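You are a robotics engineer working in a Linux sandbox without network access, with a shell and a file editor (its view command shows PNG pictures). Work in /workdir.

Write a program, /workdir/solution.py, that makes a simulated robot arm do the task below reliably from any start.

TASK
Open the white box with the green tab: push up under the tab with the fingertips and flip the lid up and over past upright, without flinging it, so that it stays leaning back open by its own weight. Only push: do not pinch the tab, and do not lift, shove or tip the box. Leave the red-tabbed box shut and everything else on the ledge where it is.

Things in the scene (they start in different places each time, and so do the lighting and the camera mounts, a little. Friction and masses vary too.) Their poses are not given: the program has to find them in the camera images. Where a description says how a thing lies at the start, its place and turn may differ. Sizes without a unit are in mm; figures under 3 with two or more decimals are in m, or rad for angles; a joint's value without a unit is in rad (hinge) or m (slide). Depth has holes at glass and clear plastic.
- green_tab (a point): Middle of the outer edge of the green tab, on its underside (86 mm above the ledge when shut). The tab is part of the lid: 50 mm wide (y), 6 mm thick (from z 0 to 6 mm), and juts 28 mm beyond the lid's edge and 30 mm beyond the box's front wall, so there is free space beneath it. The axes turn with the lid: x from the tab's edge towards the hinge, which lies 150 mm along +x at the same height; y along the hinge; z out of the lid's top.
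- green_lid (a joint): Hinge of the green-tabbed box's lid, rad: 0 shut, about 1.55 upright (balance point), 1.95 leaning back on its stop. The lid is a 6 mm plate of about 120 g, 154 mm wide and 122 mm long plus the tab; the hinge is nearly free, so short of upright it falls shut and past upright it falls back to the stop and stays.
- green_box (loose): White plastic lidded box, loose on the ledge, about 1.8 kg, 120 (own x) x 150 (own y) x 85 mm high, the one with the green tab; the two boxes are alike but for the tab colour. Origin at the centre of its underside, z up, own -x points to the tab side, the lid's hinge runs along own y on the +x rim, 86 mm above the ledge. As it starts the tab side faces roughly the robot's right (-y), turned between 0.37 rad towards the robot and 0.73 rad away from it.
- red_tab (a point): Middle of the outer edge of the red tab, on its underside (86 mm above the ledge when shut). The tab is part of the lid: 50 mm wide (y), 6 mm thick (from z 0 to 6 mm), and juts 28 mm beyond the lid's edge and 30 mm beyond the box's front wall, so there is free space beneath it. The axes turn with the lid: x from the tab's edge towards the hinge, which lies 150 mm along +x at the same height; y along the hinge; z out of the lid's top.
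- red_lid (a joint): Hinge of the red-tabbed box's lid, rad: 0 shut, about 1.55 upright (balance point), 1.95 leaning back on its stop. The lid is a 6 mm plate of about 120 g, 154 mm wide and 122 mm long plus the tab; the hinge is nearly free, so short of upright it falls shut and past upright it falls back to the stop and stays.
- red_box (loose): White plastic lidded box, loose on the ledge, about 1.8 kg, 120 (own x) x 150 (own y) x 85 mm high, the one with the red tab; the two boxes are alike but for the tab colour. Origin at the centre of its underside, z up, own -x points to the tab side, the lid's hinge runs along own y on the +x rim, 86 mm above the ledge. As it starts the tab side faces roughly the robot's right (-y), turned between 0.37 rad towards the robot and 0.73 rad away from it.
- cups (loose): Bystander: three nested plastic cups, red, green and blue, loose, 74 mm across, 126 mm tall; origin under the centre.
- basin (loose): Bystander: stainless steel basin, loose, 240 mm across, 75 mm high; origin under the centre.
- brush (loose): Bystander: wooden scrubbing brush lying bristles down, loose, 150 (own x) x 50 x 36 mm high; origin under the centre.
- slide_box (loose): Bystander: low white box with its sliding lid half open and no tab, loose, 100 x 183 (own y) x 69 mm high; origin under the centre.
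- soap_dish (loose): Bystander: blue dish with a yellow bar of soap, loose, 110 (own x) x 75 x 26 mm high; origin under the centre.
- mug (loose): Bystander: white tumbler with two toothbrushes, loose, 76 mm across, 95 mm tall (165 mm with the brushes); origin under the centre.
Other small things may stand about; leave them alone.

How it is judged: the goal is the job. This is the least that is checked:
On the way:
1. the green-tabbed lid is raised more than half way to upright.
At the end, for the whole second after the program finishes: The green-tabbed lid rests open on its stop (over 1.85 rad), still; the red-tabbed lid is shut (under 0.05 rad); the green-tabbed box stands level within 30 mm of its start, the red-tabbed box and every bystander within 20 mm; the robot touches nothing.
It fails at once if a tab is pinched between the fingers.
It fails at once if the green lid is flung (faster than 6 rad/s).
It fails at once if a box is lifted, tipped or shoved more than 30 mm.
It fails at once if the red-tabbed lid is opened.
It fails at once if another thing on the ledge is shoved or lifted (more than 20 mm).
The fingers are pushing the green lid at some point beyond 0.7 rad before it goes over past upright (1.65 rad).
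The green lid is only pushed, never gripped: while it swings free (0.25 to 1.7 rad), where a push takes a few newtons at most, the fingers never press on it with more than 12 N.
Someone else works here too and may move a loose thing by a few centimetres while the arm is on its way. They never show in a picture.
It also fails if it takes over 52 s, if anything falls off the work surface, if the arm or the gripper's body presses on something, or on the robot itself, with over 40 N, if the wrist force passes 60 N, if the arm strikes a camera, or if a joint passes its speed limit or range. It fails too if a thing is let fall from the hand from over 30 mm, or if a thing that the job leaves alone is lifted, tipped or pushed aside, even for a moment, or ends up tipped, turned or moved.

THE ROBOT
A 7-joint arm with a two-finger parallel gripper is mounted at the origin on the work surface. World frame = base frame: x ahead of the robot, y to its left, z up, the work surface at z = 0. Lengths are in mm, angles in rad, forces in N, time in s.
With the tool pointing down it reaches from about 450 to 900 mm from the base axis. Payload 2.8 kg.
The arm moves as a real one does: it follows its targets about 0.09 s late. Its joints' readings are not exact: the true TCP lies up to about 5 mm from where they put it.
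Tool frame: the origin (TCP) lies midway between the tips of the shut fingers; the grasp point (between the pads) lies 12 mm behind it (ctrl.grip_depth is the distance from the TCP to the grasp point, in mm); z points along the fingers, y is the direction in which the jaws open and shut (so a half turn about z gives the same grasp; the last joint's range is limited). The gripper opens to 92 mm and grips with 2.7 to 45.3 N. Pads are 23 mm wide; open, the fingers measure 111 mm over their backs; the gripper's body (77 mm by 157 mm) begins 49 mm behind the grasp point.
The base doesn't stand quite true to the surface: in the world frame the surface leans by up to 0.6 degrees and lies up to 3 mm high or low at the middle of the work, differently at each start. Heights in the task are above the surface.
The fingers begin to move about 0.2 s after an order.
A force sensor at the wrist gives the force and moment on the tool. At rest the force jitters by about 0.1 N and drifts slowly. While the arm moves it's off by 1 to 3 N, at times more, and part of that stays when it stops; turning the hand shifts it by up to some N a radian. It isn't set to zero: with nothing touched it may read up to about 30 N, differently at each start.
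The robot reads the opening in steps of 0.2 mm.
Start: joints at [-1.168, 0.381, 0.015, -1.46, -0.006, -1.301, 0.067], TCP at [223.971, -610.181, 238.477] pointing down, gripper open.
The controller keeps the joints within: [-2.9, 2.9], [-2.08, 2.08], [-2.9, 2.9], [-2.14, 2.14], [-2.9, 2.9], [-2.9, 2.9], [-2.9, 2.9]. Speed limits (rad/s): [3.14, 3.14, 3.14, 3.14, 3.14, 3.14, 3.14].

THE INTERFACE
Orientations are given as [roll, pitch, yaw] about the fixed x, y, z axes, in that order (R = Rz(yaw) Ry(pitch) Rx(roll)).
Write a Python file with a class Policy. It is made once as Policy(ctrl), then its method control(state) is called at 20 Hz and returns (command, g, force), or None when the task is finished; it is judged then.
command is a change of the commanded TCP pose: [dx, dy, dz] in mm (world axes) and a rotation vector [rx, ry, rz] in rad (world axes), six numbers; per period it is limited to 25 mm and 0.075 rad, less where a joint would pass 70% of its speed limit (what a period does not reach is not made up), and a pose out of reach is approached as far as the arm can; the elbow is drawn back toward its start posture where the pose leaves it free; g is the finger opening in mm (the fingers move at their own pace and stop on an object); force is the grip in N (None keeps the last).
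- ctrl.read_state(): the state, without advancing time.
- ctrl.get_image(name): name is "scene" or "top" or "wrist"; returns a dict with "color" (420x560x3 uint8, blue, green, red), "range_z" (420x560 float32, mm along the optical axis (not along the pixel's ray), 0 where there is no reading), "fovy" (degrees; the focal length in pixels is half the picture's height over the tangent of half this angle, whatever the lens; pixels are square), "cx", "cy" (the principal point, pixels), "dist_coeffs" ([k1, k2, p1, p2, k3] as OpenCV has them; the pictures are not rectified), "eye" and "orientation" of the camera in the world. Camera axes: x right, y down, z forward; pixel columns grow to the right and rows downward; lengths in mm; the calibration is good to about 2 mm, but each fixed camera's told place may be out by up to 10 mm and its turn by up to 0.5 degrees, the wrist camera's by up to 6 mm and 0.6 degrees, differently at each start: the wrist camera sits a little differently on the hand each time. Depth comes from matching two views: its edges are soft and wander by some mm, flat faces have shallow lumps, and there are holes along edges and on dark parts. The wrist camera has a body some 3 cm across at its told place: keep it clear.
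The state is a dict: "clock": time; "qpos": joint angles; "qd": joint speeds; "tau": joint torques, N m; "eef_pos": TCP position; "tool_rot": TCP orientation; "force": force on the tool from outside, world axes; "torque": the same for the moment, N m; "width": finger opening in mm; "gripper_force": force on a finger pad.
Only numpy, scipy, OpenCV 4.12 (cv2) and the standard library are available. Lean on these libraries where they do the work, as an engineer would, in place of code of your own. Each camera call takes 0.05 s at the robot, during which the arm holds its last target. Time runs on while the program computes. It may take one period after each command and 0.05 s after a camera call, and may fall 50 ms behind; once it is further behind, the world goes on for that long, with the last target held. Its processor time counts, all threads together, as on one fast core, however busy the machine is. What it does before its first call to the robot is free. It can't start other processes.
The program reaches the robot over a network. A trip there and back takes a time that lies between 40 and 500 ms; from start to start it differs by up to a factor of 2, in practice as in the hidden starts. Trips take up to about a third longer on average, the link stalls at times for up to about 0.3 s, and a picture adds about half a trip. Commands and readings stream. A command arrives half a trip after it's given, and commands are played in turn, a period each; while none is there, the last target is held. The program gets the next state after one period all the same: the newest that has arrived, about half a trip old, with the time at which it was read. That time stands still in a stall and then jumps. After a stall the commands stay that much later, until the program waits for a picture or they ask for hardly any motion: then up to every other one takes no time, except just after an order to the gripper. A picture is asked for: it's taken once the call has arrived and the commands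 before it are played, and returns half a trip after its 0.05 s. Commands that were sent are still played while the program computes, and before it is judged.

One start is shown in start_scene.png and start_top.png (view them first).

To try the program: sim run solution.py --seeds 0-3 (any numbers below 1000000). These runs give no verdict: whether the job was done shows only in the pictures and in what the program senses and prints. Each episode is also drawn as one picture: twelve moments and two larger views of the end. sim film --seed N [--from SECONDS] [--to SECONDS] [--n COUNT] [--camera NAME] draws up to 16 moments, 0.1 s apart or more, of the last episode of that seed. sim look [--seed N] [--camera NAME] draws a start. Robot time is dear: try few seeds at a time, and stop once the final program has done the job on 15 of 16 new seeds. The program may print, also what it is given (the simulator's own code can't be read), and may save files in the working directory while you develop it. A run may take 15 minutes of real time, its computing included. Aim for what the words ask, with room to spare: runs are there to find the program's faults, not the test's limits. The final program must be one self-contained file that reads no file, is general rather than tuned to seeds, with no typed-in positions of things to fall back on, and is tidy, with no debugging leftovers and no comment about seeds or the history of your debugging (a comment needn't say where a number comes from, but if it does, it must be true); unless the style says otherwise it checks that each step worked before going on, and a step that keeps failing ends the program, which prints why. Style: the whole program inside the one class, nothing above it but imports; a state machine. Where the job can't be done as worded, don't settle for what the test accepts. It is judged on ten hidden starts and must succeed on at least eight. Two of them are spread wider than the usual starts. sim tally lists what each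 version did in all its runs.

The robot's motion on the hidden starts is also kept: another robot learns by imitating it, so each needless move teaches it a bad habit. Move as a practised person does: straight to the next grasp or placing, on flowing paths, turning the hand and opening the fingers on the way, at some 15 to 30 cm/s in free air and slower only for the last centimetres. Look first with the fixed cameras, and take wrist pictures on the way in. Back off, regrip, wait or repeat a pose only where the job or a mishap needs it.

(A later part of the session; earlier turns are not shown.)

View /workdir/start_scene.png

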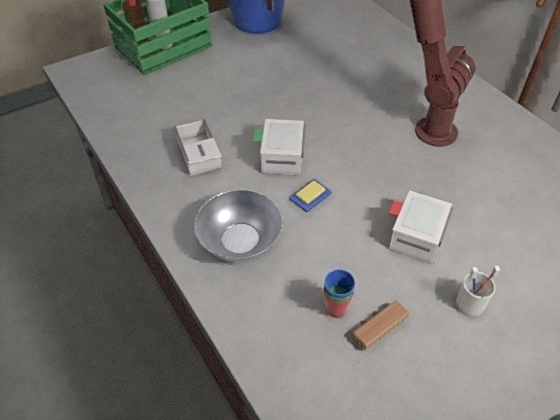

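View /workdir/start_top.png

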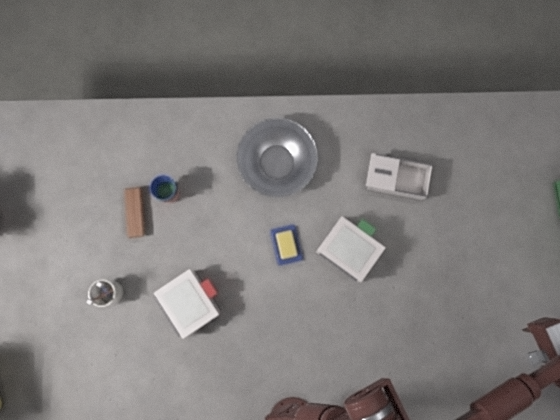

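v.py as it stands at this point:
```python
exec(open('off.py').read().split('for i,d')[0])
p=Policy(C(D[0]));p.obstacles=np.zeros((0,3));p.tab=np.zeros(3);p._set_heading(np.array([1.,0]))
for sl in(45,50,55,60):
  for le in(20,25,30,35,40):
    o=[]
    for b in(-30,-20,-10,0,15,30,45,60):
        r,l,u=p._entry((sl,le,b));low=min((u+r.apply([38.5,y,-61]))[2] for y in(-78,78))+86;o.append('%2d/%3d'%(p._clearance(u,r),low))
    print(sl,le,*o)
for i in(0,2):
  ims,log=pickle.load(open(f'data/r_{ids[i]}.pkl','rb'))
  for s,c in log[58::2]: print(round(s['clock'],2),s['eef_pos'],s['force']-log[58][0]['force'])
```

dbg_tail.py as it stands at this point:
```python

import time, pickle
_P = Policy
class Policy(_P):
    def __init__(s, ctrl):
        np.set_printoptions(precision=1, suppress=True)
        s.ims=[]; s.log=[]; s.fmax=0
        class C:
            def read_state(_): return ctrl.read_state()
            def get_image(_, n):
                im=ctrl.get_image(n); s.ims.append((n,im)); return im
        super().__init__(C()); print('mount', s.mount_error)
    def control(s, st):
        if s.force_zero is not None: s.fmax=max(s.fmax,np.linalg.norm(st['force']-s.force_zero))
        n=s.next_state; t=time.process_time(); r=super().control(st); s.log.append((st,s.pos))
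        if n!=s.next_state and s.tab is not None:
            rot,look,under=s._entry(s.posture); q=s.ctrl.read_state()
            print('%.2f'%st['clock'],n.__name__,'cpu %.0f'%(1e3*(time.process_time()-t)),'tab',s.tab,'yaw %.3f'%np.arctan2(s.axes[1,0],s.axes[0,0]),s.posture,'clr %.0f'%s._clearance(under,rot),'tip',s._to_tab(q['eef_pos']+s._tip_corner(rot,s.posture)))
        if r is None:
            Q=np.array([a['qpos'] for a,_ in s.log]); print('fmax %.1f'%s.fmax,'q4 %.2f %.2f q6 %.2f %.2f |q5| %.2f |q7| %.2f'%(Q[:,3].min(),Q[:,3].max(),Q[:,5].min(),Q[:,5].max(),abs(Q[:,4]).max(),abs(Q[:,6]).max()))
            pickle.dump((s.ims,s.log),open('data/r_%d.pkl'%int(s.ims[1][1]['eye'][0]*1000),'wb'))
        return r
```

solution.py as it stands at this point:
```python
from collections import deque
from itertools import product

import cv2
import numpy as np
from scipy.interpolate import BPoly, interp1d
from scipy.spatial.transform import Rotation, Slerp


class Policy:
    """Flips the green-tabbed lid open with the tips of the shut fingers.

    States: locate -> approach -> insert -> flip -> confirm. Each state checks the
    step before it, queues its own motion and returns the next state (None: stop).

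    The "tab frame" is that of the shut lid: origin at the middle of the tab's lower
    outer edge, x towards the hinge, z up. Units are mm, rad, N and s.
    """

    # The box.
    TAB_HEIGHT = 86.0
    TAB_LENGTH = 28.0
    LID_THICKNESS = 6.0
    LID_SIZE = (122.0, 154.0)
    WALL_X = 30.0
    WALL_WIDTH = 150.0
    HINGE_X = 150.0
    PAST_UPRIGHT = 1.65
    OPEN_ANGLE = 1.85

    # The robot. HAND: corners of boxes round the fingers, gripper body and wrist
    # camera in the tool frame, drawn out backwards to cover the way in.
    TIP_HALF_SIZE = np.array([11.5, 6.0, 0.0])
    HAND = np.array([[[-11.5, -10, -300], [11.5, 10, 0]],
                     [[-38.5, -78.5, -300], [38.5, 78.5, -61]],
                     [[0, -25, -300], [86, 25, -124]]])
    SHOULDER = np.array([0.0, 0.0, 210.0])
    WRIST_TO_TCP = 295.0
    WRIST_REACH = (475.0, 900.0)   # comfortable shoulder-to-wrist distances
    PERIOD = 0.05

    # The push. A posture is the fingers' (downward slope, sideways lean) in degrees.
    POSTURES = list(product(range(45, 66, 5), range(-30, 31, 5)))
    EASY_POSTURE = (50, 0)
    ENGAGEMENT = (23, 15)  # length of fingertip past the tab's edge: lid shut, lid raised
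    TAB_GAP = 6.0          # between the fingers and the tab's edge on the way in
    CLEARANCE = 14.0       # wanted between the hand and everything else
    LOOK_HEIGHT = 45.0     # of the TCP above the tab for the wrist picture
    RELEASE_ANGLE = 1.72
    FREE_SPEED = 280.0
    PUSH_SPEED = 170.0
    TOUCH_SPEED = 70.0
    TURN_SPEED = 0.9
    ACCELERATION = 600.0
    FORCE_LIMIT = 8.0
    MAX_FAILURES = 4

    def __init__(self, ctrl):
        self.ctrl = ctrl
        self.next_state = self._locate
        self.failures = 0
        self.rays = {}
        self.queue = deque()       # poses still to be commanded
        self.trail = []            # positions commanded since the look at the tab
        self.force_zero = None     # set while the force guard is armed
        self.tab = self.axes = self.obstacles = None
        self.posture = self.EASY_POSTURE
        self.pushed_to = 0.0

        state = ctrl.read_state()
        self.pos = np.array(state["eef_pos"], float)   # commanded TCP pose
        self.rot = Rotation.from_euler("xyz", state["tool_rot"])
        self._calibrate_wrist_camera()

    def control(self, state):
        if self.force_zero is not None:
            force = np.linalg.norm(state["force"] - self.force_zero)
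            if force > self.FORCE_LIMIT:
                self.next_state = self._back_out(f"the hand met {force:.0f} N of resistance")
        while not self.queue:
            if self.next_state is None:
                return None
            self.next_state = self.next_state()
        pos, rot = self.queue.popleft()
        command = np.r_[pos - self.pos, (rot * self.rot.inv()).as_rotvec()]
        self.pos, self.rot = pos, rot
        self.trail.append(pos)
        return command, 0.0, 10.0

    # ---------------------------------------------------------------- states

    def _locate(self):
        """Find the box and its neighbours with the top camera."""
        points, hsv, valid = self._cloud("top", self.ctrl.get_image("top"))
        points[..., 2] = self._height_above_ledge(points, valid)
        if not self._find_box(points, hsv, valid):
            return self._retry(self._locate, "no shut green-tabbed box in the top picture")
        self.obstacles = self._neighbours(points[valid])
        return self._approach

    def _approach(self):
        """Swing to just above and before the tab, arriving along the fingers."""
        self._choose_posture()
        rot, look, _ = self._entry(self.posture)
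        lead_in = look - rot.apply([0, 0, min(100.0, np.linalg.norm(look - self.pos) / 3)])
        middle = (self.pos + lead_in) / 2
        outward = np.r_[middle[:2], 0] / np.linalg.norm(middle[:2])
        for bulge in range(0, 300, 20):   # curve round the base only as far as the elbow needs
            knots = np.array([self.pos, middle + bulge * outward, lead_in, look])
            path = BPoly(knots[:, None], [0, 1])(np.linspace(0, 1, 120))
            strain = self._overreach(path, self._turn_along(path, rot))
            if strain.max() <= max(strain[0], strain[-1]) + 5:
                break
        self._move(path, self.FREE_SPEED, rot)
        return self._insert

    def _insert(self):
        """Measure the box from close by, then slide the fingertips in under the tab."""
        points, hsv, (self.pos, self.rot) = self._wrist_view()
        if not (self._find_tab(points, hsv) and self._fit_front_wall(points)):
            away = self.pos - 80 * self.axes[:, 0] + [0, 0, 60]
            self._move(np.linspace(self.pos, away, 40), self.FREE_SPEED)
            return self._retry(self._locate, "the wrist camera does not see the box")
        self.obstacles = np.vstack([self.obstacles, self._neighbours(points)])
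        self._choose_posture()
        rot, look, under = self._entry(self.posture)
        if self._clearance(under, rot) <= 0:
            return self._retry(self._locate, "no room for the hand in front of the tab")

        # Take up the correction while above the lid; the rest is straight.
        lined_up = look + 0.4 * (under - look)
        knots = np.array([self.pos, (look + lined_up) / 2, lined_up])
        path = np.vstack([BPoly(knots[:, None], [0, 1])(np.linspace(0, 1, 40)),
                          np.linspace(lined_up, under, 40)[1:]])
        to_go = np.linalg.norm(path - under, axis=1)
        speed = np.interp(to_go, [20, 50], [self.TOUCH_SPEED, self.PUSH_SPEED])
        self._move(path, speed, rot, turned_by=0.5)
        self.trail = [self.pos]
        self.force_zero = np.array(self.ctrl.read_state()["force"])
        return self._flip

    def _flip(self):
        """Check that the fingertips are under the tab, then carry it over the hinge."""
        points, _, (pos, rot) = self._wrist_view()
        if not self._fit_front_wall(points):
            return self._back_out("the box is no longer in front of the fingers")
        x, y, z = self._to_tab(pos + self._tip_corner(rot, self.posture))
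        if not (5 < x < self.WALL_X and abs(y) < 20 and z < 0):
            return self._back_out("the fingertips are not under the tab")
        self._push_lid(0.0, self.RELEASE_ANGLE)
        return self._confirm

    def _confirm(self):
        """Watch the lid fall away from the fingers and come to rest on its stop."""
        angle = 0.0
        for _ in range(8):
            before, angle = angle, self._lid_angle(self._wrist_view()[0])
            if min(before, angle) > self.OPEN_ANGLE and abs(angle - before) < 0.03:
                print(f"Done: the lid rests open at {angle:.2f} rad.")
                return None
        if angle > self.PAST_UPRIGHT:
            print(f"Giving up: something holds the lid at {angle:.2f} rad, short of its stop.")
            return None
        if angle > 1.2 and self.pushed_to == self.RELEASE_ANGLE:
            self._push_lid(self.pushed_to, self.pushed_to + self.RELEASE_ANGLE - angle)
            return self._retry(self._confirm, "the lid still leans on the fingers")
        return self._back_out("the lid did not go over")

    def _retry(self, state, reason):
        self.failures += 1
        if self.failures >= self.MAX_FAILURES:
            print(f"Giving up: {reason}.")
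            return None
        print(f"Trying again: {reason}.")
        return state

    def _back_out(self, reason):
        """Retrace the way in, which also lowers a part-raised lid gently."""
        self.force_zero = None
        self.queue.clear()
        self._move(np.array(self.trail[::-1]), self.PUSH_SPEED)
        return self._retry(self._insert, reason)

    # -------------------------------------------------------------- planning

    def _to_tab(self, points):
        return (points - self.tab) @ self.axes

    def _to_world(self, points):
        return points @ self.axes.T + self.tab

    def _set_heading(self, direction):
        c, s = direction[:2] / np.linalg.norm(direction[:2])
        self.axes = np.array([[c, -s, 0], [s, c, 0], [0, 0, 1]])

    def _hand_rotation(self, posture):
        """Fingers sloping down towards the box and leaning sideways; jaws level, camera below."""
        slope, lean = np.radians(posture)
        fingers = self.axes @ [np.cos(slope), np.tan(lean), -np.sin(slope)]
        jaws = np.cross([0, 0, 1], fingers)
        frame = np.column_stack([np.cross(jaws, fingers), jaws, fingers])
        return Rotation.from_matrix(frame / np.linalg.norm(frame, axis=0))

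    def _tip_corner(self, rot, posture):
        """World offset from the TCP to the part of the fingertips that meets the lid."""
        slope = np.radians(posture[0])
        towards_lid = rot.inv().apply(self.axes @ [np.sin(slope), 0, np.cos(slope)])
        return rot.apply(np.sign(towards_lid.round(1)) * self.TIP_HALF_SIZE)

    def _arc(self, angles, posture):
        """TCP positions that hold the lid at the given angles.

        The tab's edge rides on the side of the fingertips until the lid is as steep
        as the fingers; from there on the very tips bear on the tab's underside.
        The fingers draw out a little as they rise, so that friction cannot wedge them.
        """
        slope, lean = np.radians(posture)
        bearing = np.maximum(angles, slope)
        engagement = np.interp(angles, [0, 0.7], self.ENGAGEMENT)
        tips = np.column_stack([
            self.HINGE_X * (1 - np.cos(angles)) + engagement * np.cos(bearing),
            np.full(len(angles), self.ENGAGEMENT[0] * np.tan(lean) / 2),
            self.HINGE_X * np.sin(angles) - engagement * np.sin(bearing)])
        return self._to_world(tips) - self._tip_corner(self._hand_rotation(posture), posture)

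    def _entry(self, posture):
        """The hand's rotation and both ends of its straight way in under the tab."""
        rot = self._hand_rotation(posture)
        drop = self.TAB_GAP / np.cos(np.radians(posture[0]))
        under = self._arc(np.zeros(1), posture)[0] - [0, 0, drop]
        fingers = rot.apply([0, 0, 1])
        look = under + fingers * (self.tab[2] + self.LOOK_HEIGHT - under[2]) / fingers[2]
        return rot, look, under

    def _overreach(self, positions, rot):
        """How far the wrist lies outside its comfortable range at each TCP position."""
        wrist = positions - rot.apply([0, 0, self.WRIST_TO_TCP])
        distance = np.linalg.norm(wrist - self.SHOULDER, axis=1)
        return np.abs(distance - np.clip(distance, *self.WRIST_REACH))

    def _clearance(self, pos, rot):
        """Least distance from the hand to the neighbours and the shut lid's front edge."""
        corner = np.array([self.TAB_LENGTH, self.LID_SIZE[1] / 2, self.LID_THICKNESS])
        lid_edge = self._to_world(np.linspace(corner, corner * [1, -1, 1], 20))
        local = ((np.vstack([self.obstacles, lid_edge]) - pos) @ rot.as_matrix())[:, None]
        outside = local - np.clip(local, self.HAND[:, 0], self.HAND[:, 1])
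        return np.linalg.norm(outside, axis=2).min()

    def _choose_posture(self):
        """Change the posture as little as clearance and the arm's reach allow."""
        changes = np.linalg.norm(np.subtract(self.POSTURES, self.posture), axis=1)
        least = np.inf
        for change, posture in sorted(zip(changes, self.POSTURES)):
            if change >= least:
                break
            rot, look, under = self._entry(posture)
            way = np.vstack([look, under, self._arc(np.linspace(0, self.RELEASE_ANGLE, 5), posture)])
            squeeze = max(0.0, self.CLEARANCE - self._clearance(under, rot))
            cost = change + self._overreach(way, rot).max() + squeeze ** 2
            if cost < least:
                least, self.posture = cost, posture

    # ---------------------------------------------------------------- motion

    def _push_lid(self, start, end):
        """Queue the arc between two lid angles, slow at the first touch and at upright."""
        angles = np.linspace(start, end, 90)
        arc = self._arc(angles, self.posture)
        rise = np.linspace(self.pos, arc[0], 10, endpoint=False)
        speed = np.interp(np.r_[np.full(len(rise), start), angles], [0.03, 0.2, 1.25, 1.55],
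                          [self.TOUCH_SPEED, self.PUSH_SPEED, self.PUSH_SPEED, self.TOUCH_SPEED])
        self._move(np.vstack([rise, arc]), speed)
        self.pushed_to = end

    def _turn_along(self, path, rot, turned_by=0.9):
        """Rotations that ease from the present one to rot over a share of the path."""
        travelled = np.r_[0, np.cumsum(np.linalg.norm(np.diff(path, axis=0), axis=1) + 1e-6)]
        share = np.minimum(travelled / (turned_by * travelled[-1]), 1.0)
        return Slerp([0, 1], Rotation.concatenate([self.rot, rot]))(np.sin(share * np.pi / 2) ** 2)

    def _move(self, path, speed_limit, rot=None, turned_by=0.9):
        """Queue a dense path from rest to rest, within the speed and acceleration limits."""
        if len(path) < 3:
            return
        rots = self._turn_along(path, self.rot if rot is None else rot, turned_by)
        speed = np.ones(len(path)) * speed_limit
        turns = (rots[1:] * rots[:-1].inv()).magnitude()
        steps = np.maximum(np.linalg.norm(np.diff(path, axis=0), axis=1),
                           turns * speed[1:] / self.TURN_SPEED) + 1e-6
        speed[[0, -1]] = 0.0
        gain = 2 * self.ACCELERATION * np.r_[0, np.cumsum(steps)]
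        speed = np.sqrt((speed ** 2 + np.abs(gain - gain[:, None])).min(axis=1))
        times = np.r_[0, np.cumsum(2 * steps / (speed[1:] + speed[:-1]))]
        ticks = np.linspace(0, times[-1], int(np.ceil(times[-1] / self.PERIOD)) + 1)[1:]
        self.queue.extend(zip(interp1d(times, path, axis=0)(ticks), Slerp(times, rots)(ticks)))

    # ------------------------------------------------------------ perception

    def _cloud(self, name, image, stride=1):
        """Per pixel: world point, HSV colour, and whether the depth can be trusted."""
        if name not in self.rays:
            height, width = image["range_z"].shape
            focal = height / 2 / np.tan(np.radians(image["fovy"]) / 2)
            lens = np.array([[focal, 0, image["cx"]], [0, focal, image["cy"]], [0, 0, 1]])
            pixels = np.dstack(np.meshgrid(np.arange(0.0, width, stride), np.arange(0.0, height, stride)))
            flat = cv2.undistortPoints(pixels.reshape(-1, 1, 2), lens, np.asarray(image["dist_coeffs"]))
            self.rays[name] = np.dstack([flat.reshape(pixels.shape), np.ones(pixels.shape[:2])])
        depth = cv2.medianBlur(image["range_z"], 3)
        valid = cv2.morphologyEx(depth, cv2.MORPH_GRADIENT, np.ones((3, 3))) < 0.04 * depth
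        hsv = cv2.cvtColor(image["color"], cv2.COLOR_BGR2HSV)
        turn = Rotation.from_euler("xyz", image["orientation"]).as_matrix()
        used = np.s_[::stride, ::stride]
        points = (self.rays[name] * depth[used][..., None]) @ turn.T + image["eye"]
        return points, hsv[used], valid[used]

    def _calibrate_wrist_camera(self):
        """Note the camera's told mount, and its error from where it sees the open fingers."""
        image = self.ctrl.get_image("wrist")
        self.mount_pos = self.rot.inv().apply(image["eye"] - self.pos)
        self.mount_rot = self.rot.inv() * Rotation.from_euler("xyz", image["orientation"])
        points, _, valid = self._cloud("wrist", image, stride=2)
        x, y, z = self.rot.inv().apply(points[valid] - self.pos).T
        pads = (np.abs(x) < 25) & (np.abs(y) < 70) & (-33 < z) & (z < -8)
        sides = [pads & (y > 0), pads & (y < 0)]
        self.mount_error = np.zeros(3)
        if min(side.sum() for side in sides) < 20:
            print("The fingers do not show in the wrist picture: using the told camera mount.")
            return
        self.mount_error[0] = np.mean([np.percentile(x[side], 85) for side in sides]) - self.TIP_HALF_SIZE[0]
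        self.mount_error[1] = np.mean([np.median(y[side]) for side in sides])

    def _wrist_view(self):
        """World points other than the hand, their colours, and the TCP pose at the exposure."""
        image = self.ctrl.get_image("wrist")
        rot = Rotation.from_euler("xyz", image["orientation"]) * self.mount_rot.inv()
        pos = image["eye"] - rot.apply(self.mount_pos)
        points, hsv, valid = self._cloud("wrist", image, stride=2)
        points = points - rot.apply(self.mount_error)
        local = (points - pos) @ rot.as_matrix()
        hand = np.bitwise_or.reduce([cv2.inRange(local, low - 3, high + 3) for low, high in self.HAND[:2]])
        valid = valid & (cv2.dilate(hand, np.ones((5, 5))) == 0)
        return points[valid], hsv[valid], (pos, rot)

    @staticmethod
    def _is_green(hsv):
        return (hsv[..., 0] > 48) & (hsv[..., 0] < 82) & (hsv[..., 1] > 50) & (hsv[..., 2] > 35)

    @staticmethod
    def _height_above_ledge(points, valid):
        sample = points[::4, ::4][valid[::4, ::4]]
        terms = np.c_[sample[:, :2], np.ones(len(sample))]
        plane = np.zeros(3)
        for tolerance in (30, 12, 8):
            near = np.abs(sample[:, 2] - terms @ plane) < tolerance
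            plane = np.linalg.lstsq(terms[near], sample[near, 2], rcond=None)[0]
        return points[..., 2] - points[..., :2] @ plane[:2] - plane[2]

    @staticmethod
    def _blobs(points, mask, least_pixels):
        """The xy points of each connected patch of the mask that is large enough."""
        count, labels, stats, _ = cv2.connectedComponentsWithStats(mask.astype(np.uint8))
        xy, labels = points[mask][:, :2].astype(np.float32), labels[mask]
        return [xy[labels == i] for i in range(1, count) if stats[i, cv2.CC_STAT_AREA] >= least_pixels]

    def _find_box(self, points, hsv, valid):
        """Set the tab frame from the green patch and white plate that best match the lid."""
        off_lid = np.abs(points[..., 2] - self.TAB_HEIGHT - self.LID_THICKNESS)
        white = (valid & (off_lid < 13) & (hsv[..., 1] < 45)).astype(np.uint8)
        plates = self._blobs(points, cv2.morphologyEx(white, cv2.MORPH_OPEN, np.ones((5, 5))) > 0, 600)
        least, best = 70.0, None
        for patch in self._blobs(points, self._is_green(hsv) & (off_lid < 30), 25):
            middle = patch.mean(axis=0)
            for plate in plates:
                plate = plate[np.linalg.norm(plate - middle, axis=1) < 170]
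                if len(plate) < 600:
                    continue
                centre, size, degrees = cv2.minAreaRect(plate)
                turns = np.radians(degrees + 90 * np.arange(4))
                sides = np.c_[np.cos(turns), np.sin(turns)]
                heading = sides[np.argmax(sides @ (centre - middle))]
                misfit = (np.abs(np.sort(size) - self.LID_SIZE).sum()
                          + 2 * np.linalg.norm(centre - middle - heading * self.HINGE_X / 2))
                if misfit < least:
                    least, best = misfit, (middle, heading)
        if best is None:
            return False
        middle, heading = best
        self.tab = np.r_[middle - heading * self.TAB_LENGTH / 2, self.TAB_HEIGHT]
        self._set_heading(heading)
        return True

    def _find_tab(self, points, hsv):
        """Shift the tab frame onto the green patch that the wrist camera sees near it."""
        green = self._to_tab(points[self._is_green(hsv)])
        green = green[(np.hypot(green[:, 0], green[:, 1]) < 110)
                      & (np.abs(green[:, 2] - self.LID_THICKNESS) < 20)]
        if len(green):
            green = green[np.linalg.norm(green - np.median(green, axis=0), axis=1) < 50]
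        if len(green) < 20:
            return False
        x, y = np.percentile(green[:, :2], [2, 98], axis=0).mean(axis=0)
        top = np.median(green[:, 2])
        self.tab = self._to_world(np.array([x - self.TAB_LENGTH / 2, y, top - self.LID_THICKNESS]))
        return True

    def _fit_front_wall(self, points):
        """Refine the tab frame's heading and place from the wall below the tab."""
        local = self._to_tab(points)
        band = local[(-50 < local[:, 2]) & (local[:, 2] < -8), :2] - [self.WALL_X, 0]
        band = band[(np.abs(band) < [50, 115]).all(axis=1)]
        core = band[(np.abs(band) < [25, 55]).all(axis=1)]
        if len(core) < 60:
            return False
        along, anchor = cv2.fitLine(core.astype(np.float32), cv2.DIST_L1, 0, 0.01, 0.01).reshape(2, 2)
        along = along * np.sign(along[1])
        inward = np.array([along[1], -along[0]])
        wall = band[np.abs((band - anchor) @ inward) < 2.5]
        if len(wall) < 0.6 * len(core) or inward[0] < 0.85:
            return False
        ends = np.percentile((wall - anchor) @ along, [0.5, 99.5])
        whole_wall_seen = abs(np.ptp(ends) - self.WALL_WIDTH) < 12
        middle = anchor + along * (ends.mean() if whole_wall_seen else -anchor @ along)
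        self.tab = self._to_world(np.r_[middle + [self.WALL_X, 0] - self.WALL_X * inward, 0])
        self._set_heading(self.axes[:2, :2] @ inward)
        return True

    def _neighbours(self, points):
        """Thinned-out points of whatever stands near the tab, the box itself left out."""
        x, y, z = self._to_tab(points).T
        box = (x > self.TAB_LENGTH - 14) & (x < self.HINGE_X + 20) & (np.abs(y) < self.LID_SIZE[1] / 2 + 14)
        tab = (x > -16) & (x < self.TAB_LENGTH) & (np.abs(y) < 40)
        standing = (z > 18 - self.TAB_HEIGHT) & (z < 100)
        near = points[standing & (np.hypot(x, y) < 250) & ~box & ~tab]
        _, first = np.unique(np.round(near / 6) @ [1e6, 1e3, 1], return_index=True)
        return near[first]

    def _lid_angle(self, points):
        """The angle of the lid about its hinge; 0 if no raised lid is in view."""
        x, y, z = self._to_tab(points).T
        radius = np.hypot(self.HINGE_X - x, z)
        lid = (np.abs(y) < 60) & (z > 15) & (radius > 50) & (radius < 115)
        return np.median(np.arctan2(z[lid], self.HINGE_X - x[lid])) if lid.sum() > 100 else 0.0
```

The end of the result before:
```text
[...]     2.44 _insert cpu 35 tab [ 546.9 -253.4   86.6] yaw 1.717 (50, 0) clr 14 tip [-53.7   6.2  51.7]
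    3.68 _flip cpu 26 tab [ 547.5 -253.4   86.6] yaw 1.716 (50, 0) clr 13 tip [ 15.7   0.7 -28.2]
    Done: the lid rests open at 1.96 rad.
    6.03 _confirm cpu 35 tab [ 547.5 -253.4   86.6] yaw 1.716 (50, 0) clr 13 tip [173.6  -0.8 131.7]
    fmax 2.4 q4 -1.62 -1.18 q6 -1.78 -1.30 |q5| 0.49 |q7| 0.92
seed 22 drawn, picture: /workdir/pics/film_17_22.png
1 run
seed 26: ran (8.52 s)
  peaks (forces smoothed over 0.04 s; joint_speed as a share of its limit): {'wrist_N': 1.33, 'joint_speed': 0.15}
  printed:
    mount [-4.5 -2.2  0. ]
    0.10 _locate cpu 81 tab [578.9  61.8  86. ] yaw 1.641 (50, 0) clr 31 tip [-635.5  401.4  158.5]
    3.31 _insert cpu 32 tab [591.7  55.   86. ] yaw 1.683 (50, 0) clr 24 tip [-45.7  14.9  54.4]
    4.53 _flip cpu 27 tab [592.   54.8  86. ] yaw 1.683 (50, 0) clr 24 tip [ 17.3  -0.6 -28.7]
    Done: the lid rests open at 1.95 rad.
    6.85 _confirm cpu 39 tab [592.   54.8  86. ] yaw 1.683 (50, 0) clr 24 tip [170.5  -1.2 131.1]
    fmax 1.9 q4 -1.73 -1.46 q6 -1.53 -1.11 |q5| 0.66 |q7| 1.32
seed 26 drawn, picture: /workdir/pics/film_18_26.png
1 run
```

```bash
cd /workdir; python3 - <<'E'
s=open('solution.py').read()
def r(a,b):
    global s
    assert a in s,a
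    s=s.replace(a,b)
r('''        self.obstacles = np.vstack([self.obstacles, self._neighbours(points)])
''','''        close_by = self._neighbours(points)
        self.obstacles = np.vstack([self.obstacles, close_by])
''')
r('''        if self._clearance(under, rot) <= 0:
            return self._retry(self._locate,''','''        if self._clearance(under, rot, close_by) <= 0:
            return self._retry(self._insert,''')
r("def _clearance(self, pos, rot):","def _clearance(self, pos, rot, obstacles):")
r("to the neighbours and the shut","to the obstacles and the shut")
r("np.vstack([self.obstacles, lid_edge])","np.vstack([obstacles, lid_edge])")
r("self._clearance(under, rot))","self._clearance(under, rot, self.obstacles))")
open('solution.py','w').write(s)
E
sed -i 's/_clearance(under,rot)/_clearance(under,rot,s.obstacles)/' dbg_tail.py
cat solution.py dbg_tail.py - > fault.py <<'E'
_Q=Policy
class Policy(_Q):
    nfit=0; spiked=False
    def _find_box(s,*a):
        return super()._find_box(*a)
    def _approach(s):
        s.tab=s._to_world(np.array([-32.,32,0]) if s.tab[1]<0 else np.array([35.,-28,0])); s._set_heading(s.axes@[1,.2,0]); return super()._approach()
    def _fit_front_wall(s,p):
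        ok=super()._fit_front_wall(p); s.nfit+=1
        if s.nfit==1 and s.tab[1]<0: s.tab=s._to_world(np.array([-22.,0,0]))
        return ok
    def control(s,st):
        if not s.spiked and s.next_state==s._confirm and st['eef_pos'][2]>150 and s.tab[1]<0:
            s.spiked=True; st=dict(st,force=st['force']+[0,0,12])
        return super().control(st)
E
sim run fault.py --seeds 2-3
```

View /workdir/pics/film_16_36.png

```text
seed 2: ran (9.02 s)
  peaks (forces smoothed over 0.04 s; joint_speed as a share of its limit): {'wrist_N': 1.51, 'joint_speed': 0.23}
  printed:
    mount [-4.3 -0.2  0. ]
    0.10 _locate cpu 61 tab [610.9 173.1  86. ] yaw 1.774 (50, 0) clr 31 tip [-679.8  534.4  158.6]
    3.73 _insert cpu 21 tab [572.7 134.5  88.4] yaw 1.550 (50, 0) clr 31 tip [-12.2 -48.5  52.3]
    5.11 _flip cpu 22 tab [572.8 135.   88.4] yaw 1.549 (50, 0) clr 31 tip [ 17.3   0.9 -29.4]
    Done: the lid rests open at 1.94 rad.
    7.44 _confirm cpu 26 tab [572.8 135.   88.4] yaw 1.549 (50, 0) clr 31 tip [175.2   1.7 130.7]
    fmax 2.3 q4 -1.86 -1.46 q6 -1.52 -0.94 |q5| 0.74 |q7| 1.50
seed 3: ran (15.64 s)
  peaks (forces smoothed over 0.04 s; joint_speed as a share of its limit): {'wrist_N': 1.75, 'joint_speed': 0.35}
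  printed:
    mount [ 0.1 -0.6  0. ]
    0.11 _locate cpu 64 tab [ 575.1 -315.7   86. ] yaw 2.305 (55, 0) clr 27 tip [ 25.1 454.8 155.9]
    2.89 _insert cpu 20 tab [ 595.9 -283.    88.1] yaw 2.104 (55, 0) clr 21 tip [-59.8  25.   51.1]
    Trying again: the fingertips are not under the tab.
    4.23 _flip cpu 16 tab [ 584.4 -265.5   88.1] yaw 2.105 (55, 0) clr 24 tip [ -6.5   3.  -28.8]
    5.37 _insert cpu 19 tab [ 583.8 -264.9   88.2] yaw 2.108 (55, 0) clr 24 tip [-82.7  29.8  53.6]
    6.81 _flip cpu 20 tab [ 584.2 -265.6   88.2] yaw 2.104 (55, 0) clr 24 tip [ 13.3  -1.  -29.6]
    Trying again: the hand met 12 N of resistance.
    8.05 _confirm cpu 2 tab [ 584.2 -265.6   88.2] yaw 2.104 (55, 0) clr 24 tip [31.6 -0.2 69.3]
    9.95 _insert cpu 21 tab [ 583.7 -265.    88.1] yaw 2.108 (55, 0) clr 24 tip [-81.6  28.5  52.2]
    11.43 _flip cpu 20 tab [ 584.2 -265.6   88.1] yaw 2.105 (55, 0) clr 24 tip [ 11.9  -0.4 -27.5]
    Done: the lid rests open at 1.97 rad.
    13.77 _confirm cpu 50 tab [ 584.2 -265.6   88.1] yaw 2.105 (55, 0) clr 24 tip [168.1  -0.3 134.9]
    fmax 11.8 q4 -1.53 -0.29 q6 -2.24 -1.30 |q5| 0.30 |q7| 0.66
seed 2 drawn, picture: /workdir/pics/film_20_2.png
seed 3 drawn, picture: /workdir/pics/film_20_3.png
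2 run
```

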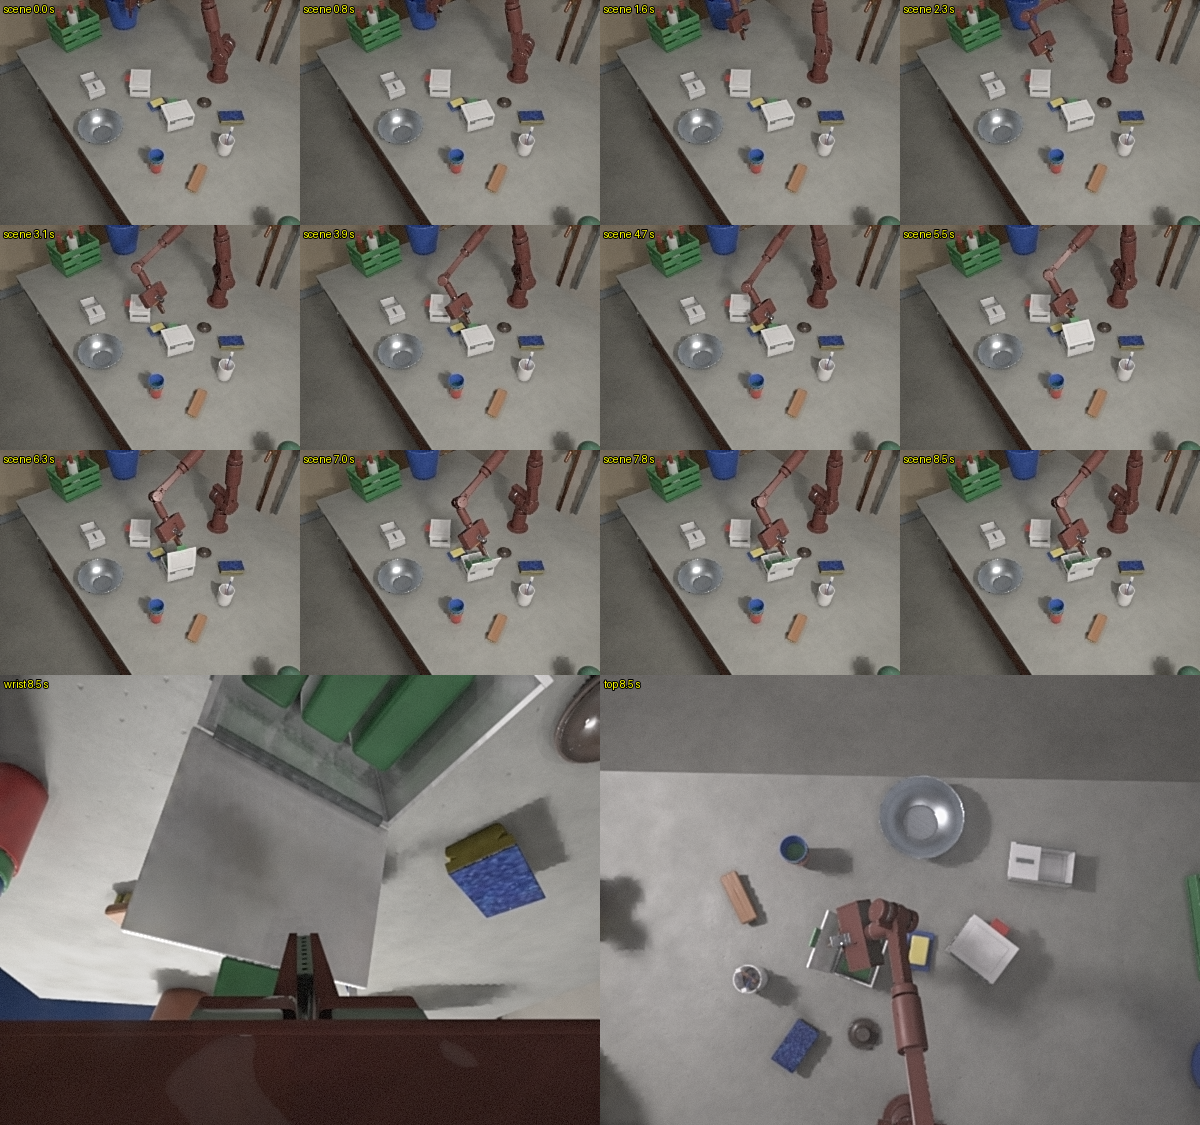

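```bash
cd /workdir; python3 - <<'E'
s=open('solution.py').read()
a=s.index("        for bulge in range(0, 300, 20)");b=s.index("        return self._insert\n")
s=s[:a]+'''        paths, costs = [], []
        for bulge in range(-90, 241, 30):   # curve only as far as the arm's reach calls for
            knots = np.array([self.pos, middle + bulge * outward, lead_in, look])
            path = BPoly(knots[:, None], [0, 1])(np.linspace(0, 1, 120))
            paths.append(path)
            costs.append(self._overreach(path, self._turn_along(path, rot)).max() + 0.15 * abs(bulge))
        self._move(paths[np.argmin(costs)], self.FREE_SPEED, rot)
'''+s[b:]
open('solution.py','w').write(s)
E
cat > v.py <<'E'
exec(open('off.py').read().split('for i,d')[0])
p=Policy(C(D[0]));p.obstacles=np.zeros((0,3))
for x,y,yaw in((575,-316,2.3),(620,-280,2.15),(422,47,1.26),(458,200,1.45),(500,113,1),(390,-360,1.6),(400,-470,1.0),(480,280,2.2)):
    p._set_heading(np.array([np.cos(yaw),np.sin(yaw)]));p.tab=np.array([x,y,86.]);p.posture=(50,0);p.queue.clear();p._approach()
    P=np.array([a for a,_ in p.queue]);R=Ro.concatenate([b for _,b in p.queue]);d=np.linalg.norm(P-R.apply([0,0,295])-p.SHOULDER,axis=1)
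    print(x,y,p.posture,d.min().round(),d.max().round(),len(P)/20,(np.linalg.norm(np.diff(P,axis=0),axis=1).sum()/np.linalg.norm(P[-1]-P[0])).round(3))
E
python3 v.py; sim run solution.py --seeds 1000-1007
```

```text
575 -316 (55, 0) 724.0 907.0 2.3 1.067
620 -280 (55, 0) 723.0 911.0 2.45 1.055
422 47 (50, 20) 542.0 724.0 2.8 1.017
458 200 (50, 10) 515.0 723.0 3.35 1.013
500 113 (55, 15) 505.0 724.0 3.1 1.014
390 -360 (50, 0) 721.0 783.0 1.65 1.049
400 -470 (50, 0) 724.0 776.0 1.9 1.019
480 280 (50, 0) 609.0 723.0 3.75 1.017
seed 1000: ran (7.65 s)
  peaks (forces smoothed over 0.04 s; joint_speed as a share of its limit): {'wrist_N': 1.03, 'joint_speed': 0.19}
  printed:
    Done: the lid rests open at 1.95 rad.
seed 1001: ran (9.57 s)
  peaks (forces smoothed over 0.04 s; joint_speed as a share of its limit): {'wrist_N': 2.92, 'joint_speed': 0.11}
  printed:
    Done: the lid rests open at 1.95 rad.
seed 1002: ran (7.32 s)
  peaks (forces smoothed over 0.04 s; joint_speed as a share of its limit): {'wrist_N': 1.14, 'joint_speed': 0.22}
  printed:
    Done: the lid rests open at 1.98 rad.
seed 1003: ran (8.43 s)
  peaks (forces smoothed over 0.04 s; joint_speed as a share of its limit): {'wrist_N': 1.42, 'joint_speed': 0.13}
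  printed:
    Done: the lid rests open at 1.94 rad.
seed 1004: ran (8.4 s)
  peaks (forces smoothed over 0.04 s; joint_speed as a share of its limit): {'wrist_N': 1.26, 'joint_speed': 0.15}
  printed:
    Done: the lid rests open at 1.95 rad.
seed 1005: ran (9.05 s)
  peaks (forces smoothed over 0.04 s; joint_speed as a share of its limit): {'wrist_N': 1.02, 'joint_speed': 0.14}
  printed:
    Done: the lid rests open at 1.94 rad.
seed 1006: ran (7.25 s)
  peaks (forces smoothed over 0.04 s; joint_speed as a share of its limit): {'wrist_N': 1.32, 'joint_speed': 0.26}
  printed:
    Done: the lid rests open at 1.93 rad.
seed 1007: ran (7.3 s)
  peaks (forces smoothed over 0.04 s; joint_speed as a share of its limit): {'wrist_N': 1.09, 'joint_speed': 0.23}
  printed:
    Done: the lid rests open at 1.96 rad.
seed 1000 drawn, picture: /workdir/pics/film_28_1000.png
seed 1001 drawn, picture: /workdir/pics/film_28_1001.png
seed 1002 drawn, picture: /workdir/pics/film_28_1002.png
seed 1003 drawn, picture: /workdir/pics/film_28_1003.png
seed 1004 drawn, picture: /workdir/pics/film_28_1004.png
seed 1005 drawn, picture: /workdir/pics/film_28_1005.png
seed 1006 drawn, picture: /workdir/pics/film_28_1006.png
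seed 1007 drawn, picture: /workdir/pics/film_28_1007.png
8 run
```

```bash
cd /workdir; sim run solution.py --seeds 1008-1015 | grep -v drawn; cat > v.py <<'E'
import cv2,glob,numpy as np
T=[]
for s in range(1000,1016):
    f=cv2.imread(glob.glob(f'pics/film_*_{s}.png')[0]);a=f[:225,:300];b=f[450:675,900:1200]
    T.append(cv2.putText(np.hstack([b,cv2.convertScaleAbs(cv2.absdiff(a,b),alpha=4),cv2.resize(f[675:,:600],(300,225))]),str(s),(305,215),0,.7,(0,255,255),2))
cv2.imwrite('a.png',np.vstack([np.hstack(T[i:i+2]) for i in range(0,16,2)]))
E
python3 v.py; sim tally
```

View /workdir/a.png

```text
seed 1008: ran (7.92 s)
  peaks (forces smoothed over 0.04 s; joint_speed as a share of its limit): {'wrist_N': 0.99, 'joint_speed': 0.22}
  printed:
    Done: the lid rests open at 1.97 rad.
seed 1009: ran (8.52 s)
  peaks (forces smoothed over 0.04 s; joint_speed as a share of its limit): {'wrist_N': 1.2, 'joint_speed': 0.16}
  printed:
    Done: the lid rests open at 1.94 rad.
seed 1010: ran (8.36 s)
  peaks (forces smoothed over 0.04 s; joint_speed as a share of its limit): {'wrist_N': 1.13, 'joint_speed': 0.18}
  printed:
    Done: the lid rests open at 1.96 rad.
seed 1011: ran (7.46 s)
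  peaks (forces smoothed over 0.04 s; joint_speed as a share of its limit): {'wrist_N': 1.17, 'joint_speed': 0.22}
  printed:
    Done: the lid rests open at 1.94 rad.
seed 1012: ran (9.07 s)
  peaks (forces smoothed over 0.04 s; joint_speed as a share of its limit): {'wrist_N': 1.07, 'joint_speed': 0.12}
  printed:
    Done: the lid rests open at 1.96 rad.
seed 1013: ran (8.85 s)
  peaks (forces smoothed over 0.04 s; joint_speed as a share of its limit): {'wrist_N': 1.23, 'joint_speed': 0.13}
  printed:
    Done: the lid rests open at 1.94 rad.
seed 1014: ran (8.17 s)
  peaks (forces smoothed over 0.04 s; joint_speed as a share of its limit): {'wrist_N': 1.49, 'joint_speed': 0.19}
  printed:
    Done: the lid rests open at 1.97 rad.
seed 1015: ran (7.57 s)
  peaks (forces smoothed over 0.04 s; joint_speed as a share of its limit): {'wrist_N': 2.33, 'joint_speed': 0.23}
  printed:
    Done: the lid rests open at 1.95 rad.
8 run
version 1, probe.py: 6 runs, on seeds 0-5; peak wrist force 0 N, highest fall 0 mm, largest shift of a thing to be left alone 0 mm
version 2, probe2.py: 3 runs, on seeds 0-1,5; peak wrist force 1 N, highest fall 0 mm, largest shift of a thing to be left alone 0 mm
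version 3, dbg.py: 4 runs, on seeds 0-3; peak wrist force 3 N, highest fall 0 mm, largest shift of a thing to be left alone 0 mm
version 4, dbg.py: 5 runs, on seeds 4,6,22,26,36; peak wrist force 2 N, highest fall 0 mm, largest shift of a thing to be left alone 0 mm
version 5, fault.py: 2 runs, on seeds 2-3; peak wrist force 2 N, highest fall 0 mm, largest shift of a thing to be left alone 0 mm
version 6, solution.py as it stands: 16 runs, on seeds 1000-1015; peak wrist force 3 N, highest fall 0 mm, largest shift of a thing to be left alone 0 mm
```

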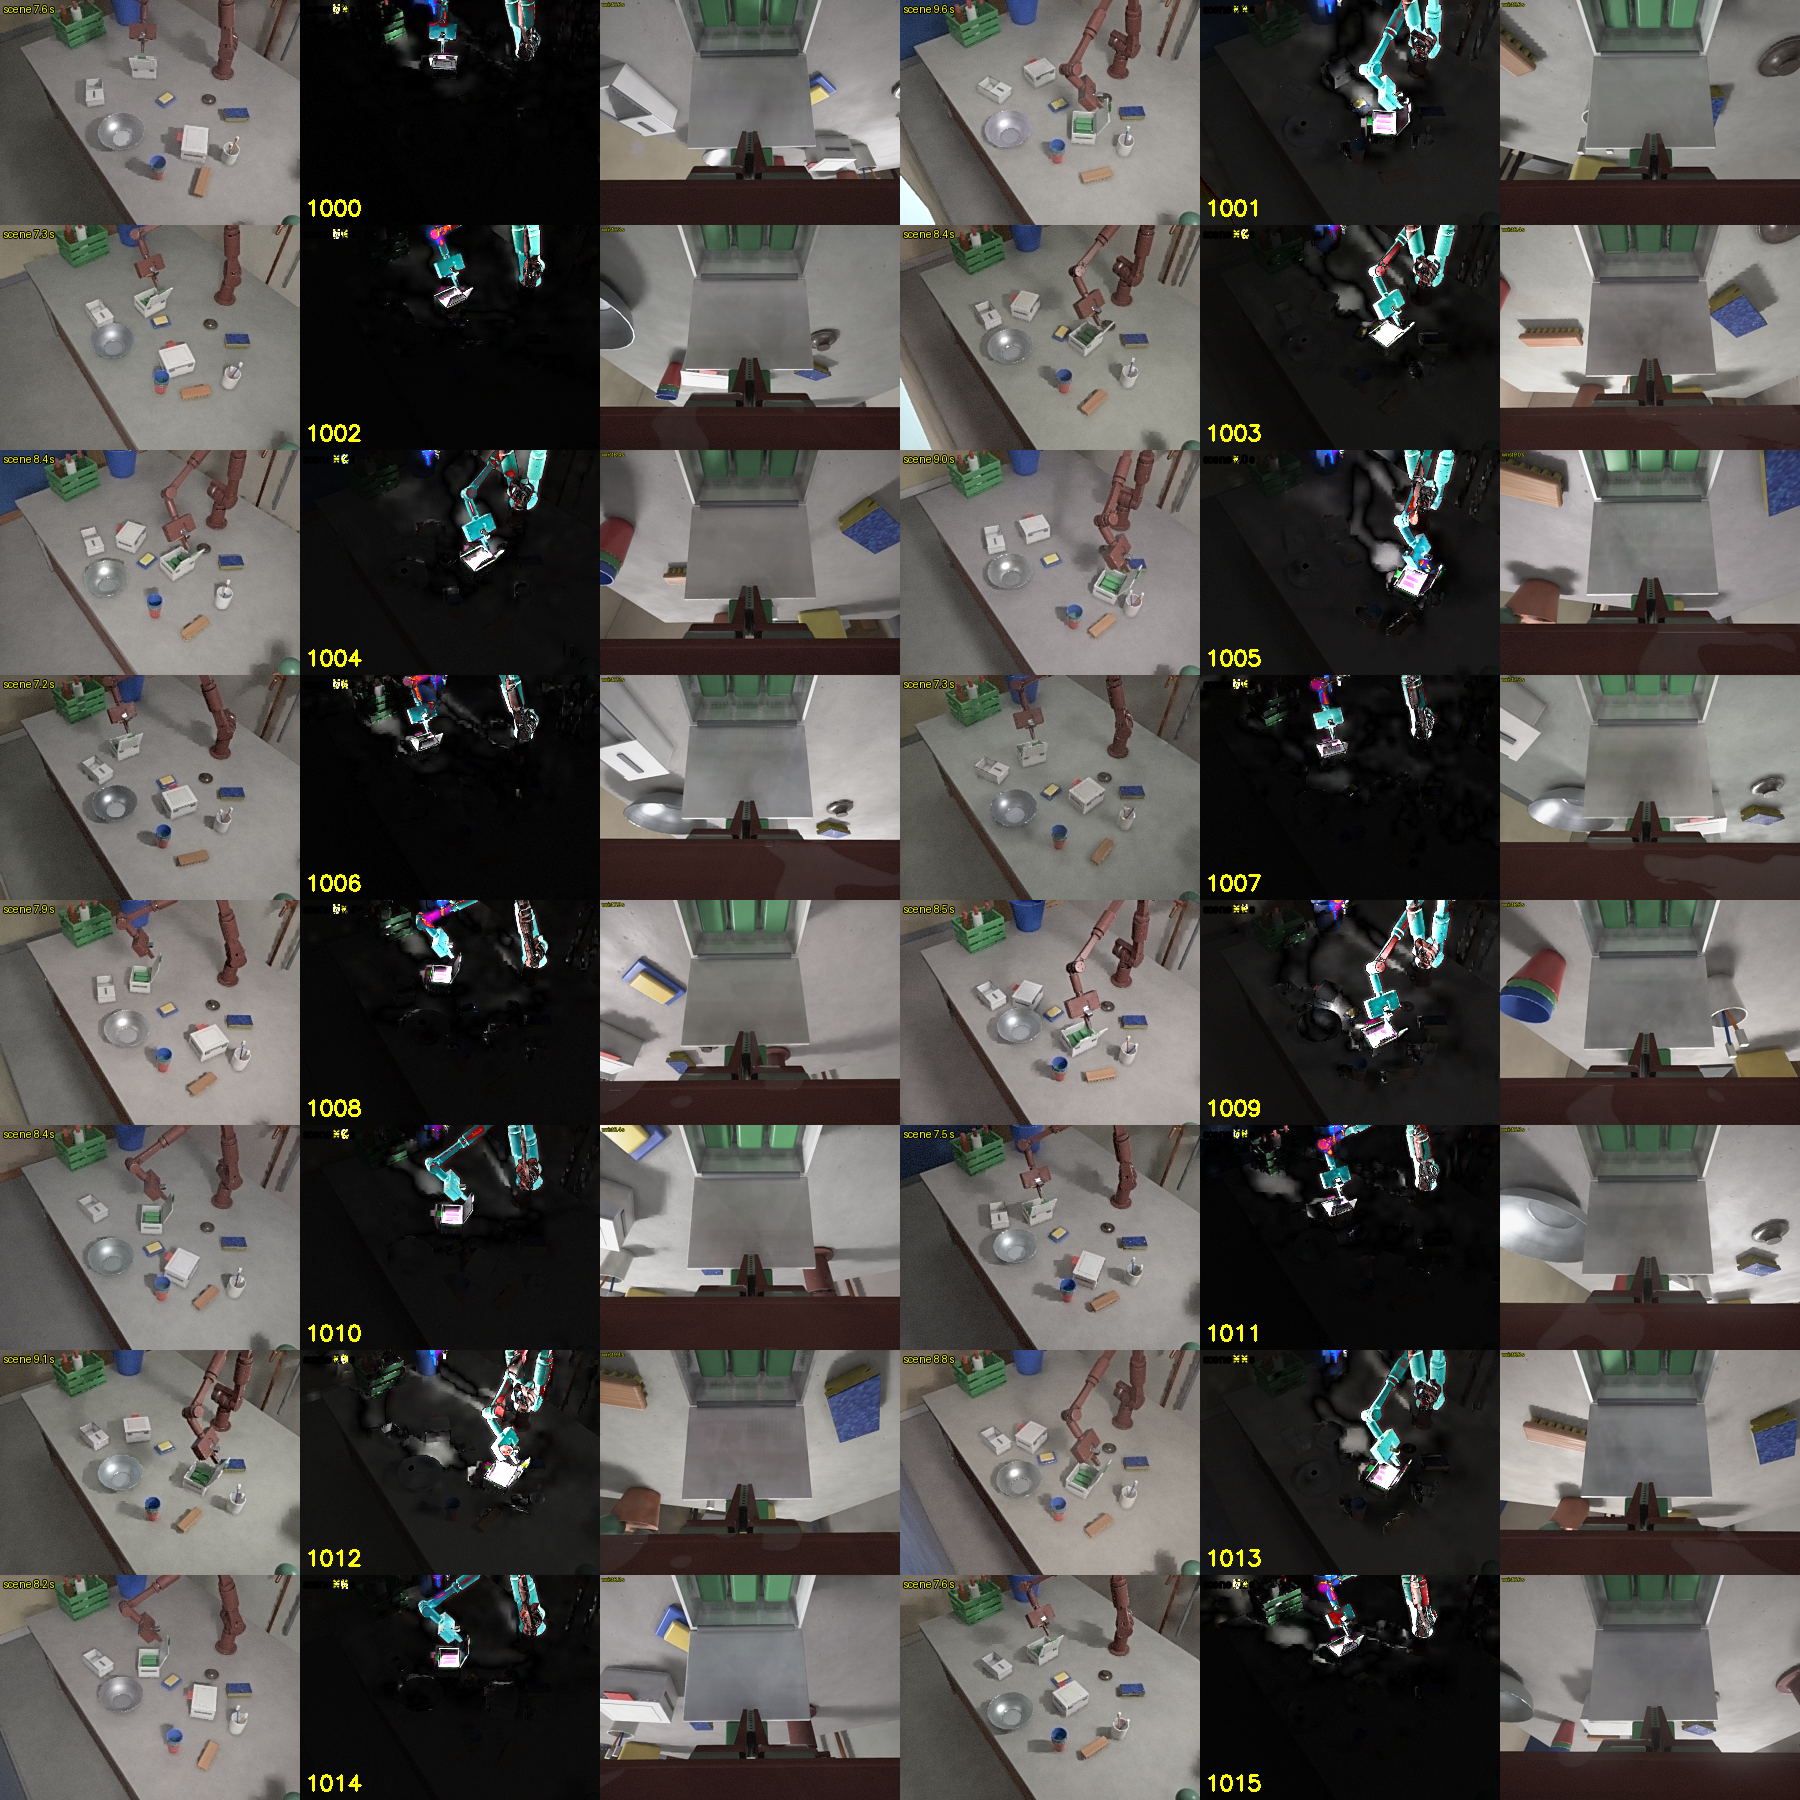

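View /workdir/pics/film_28_1001.png

```bash
cd /workdir; rm -f dbg.py dbg_tail.py fault.py probe.py probe2.py off.py v.py lib.py a.png b.png; rm -rf data __pycache__; grep -n -i "seed\|pickle\|open(\|bank" solution.py; wc -l solution.py; ls
```

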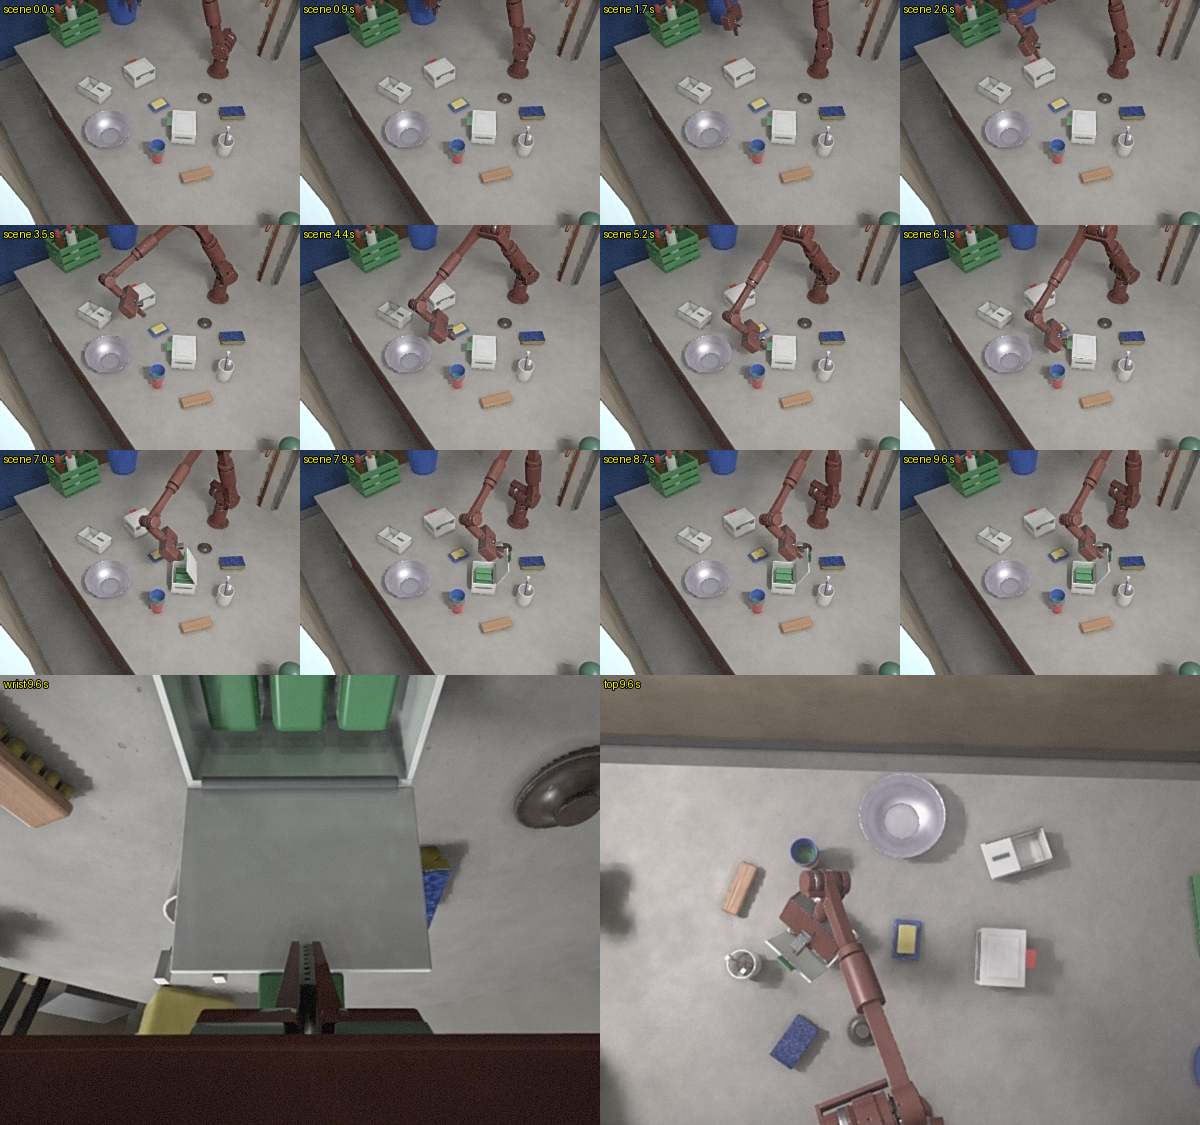

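```text
443 solution.py
pics
solution.py
start_scene.png
start_top.png
```

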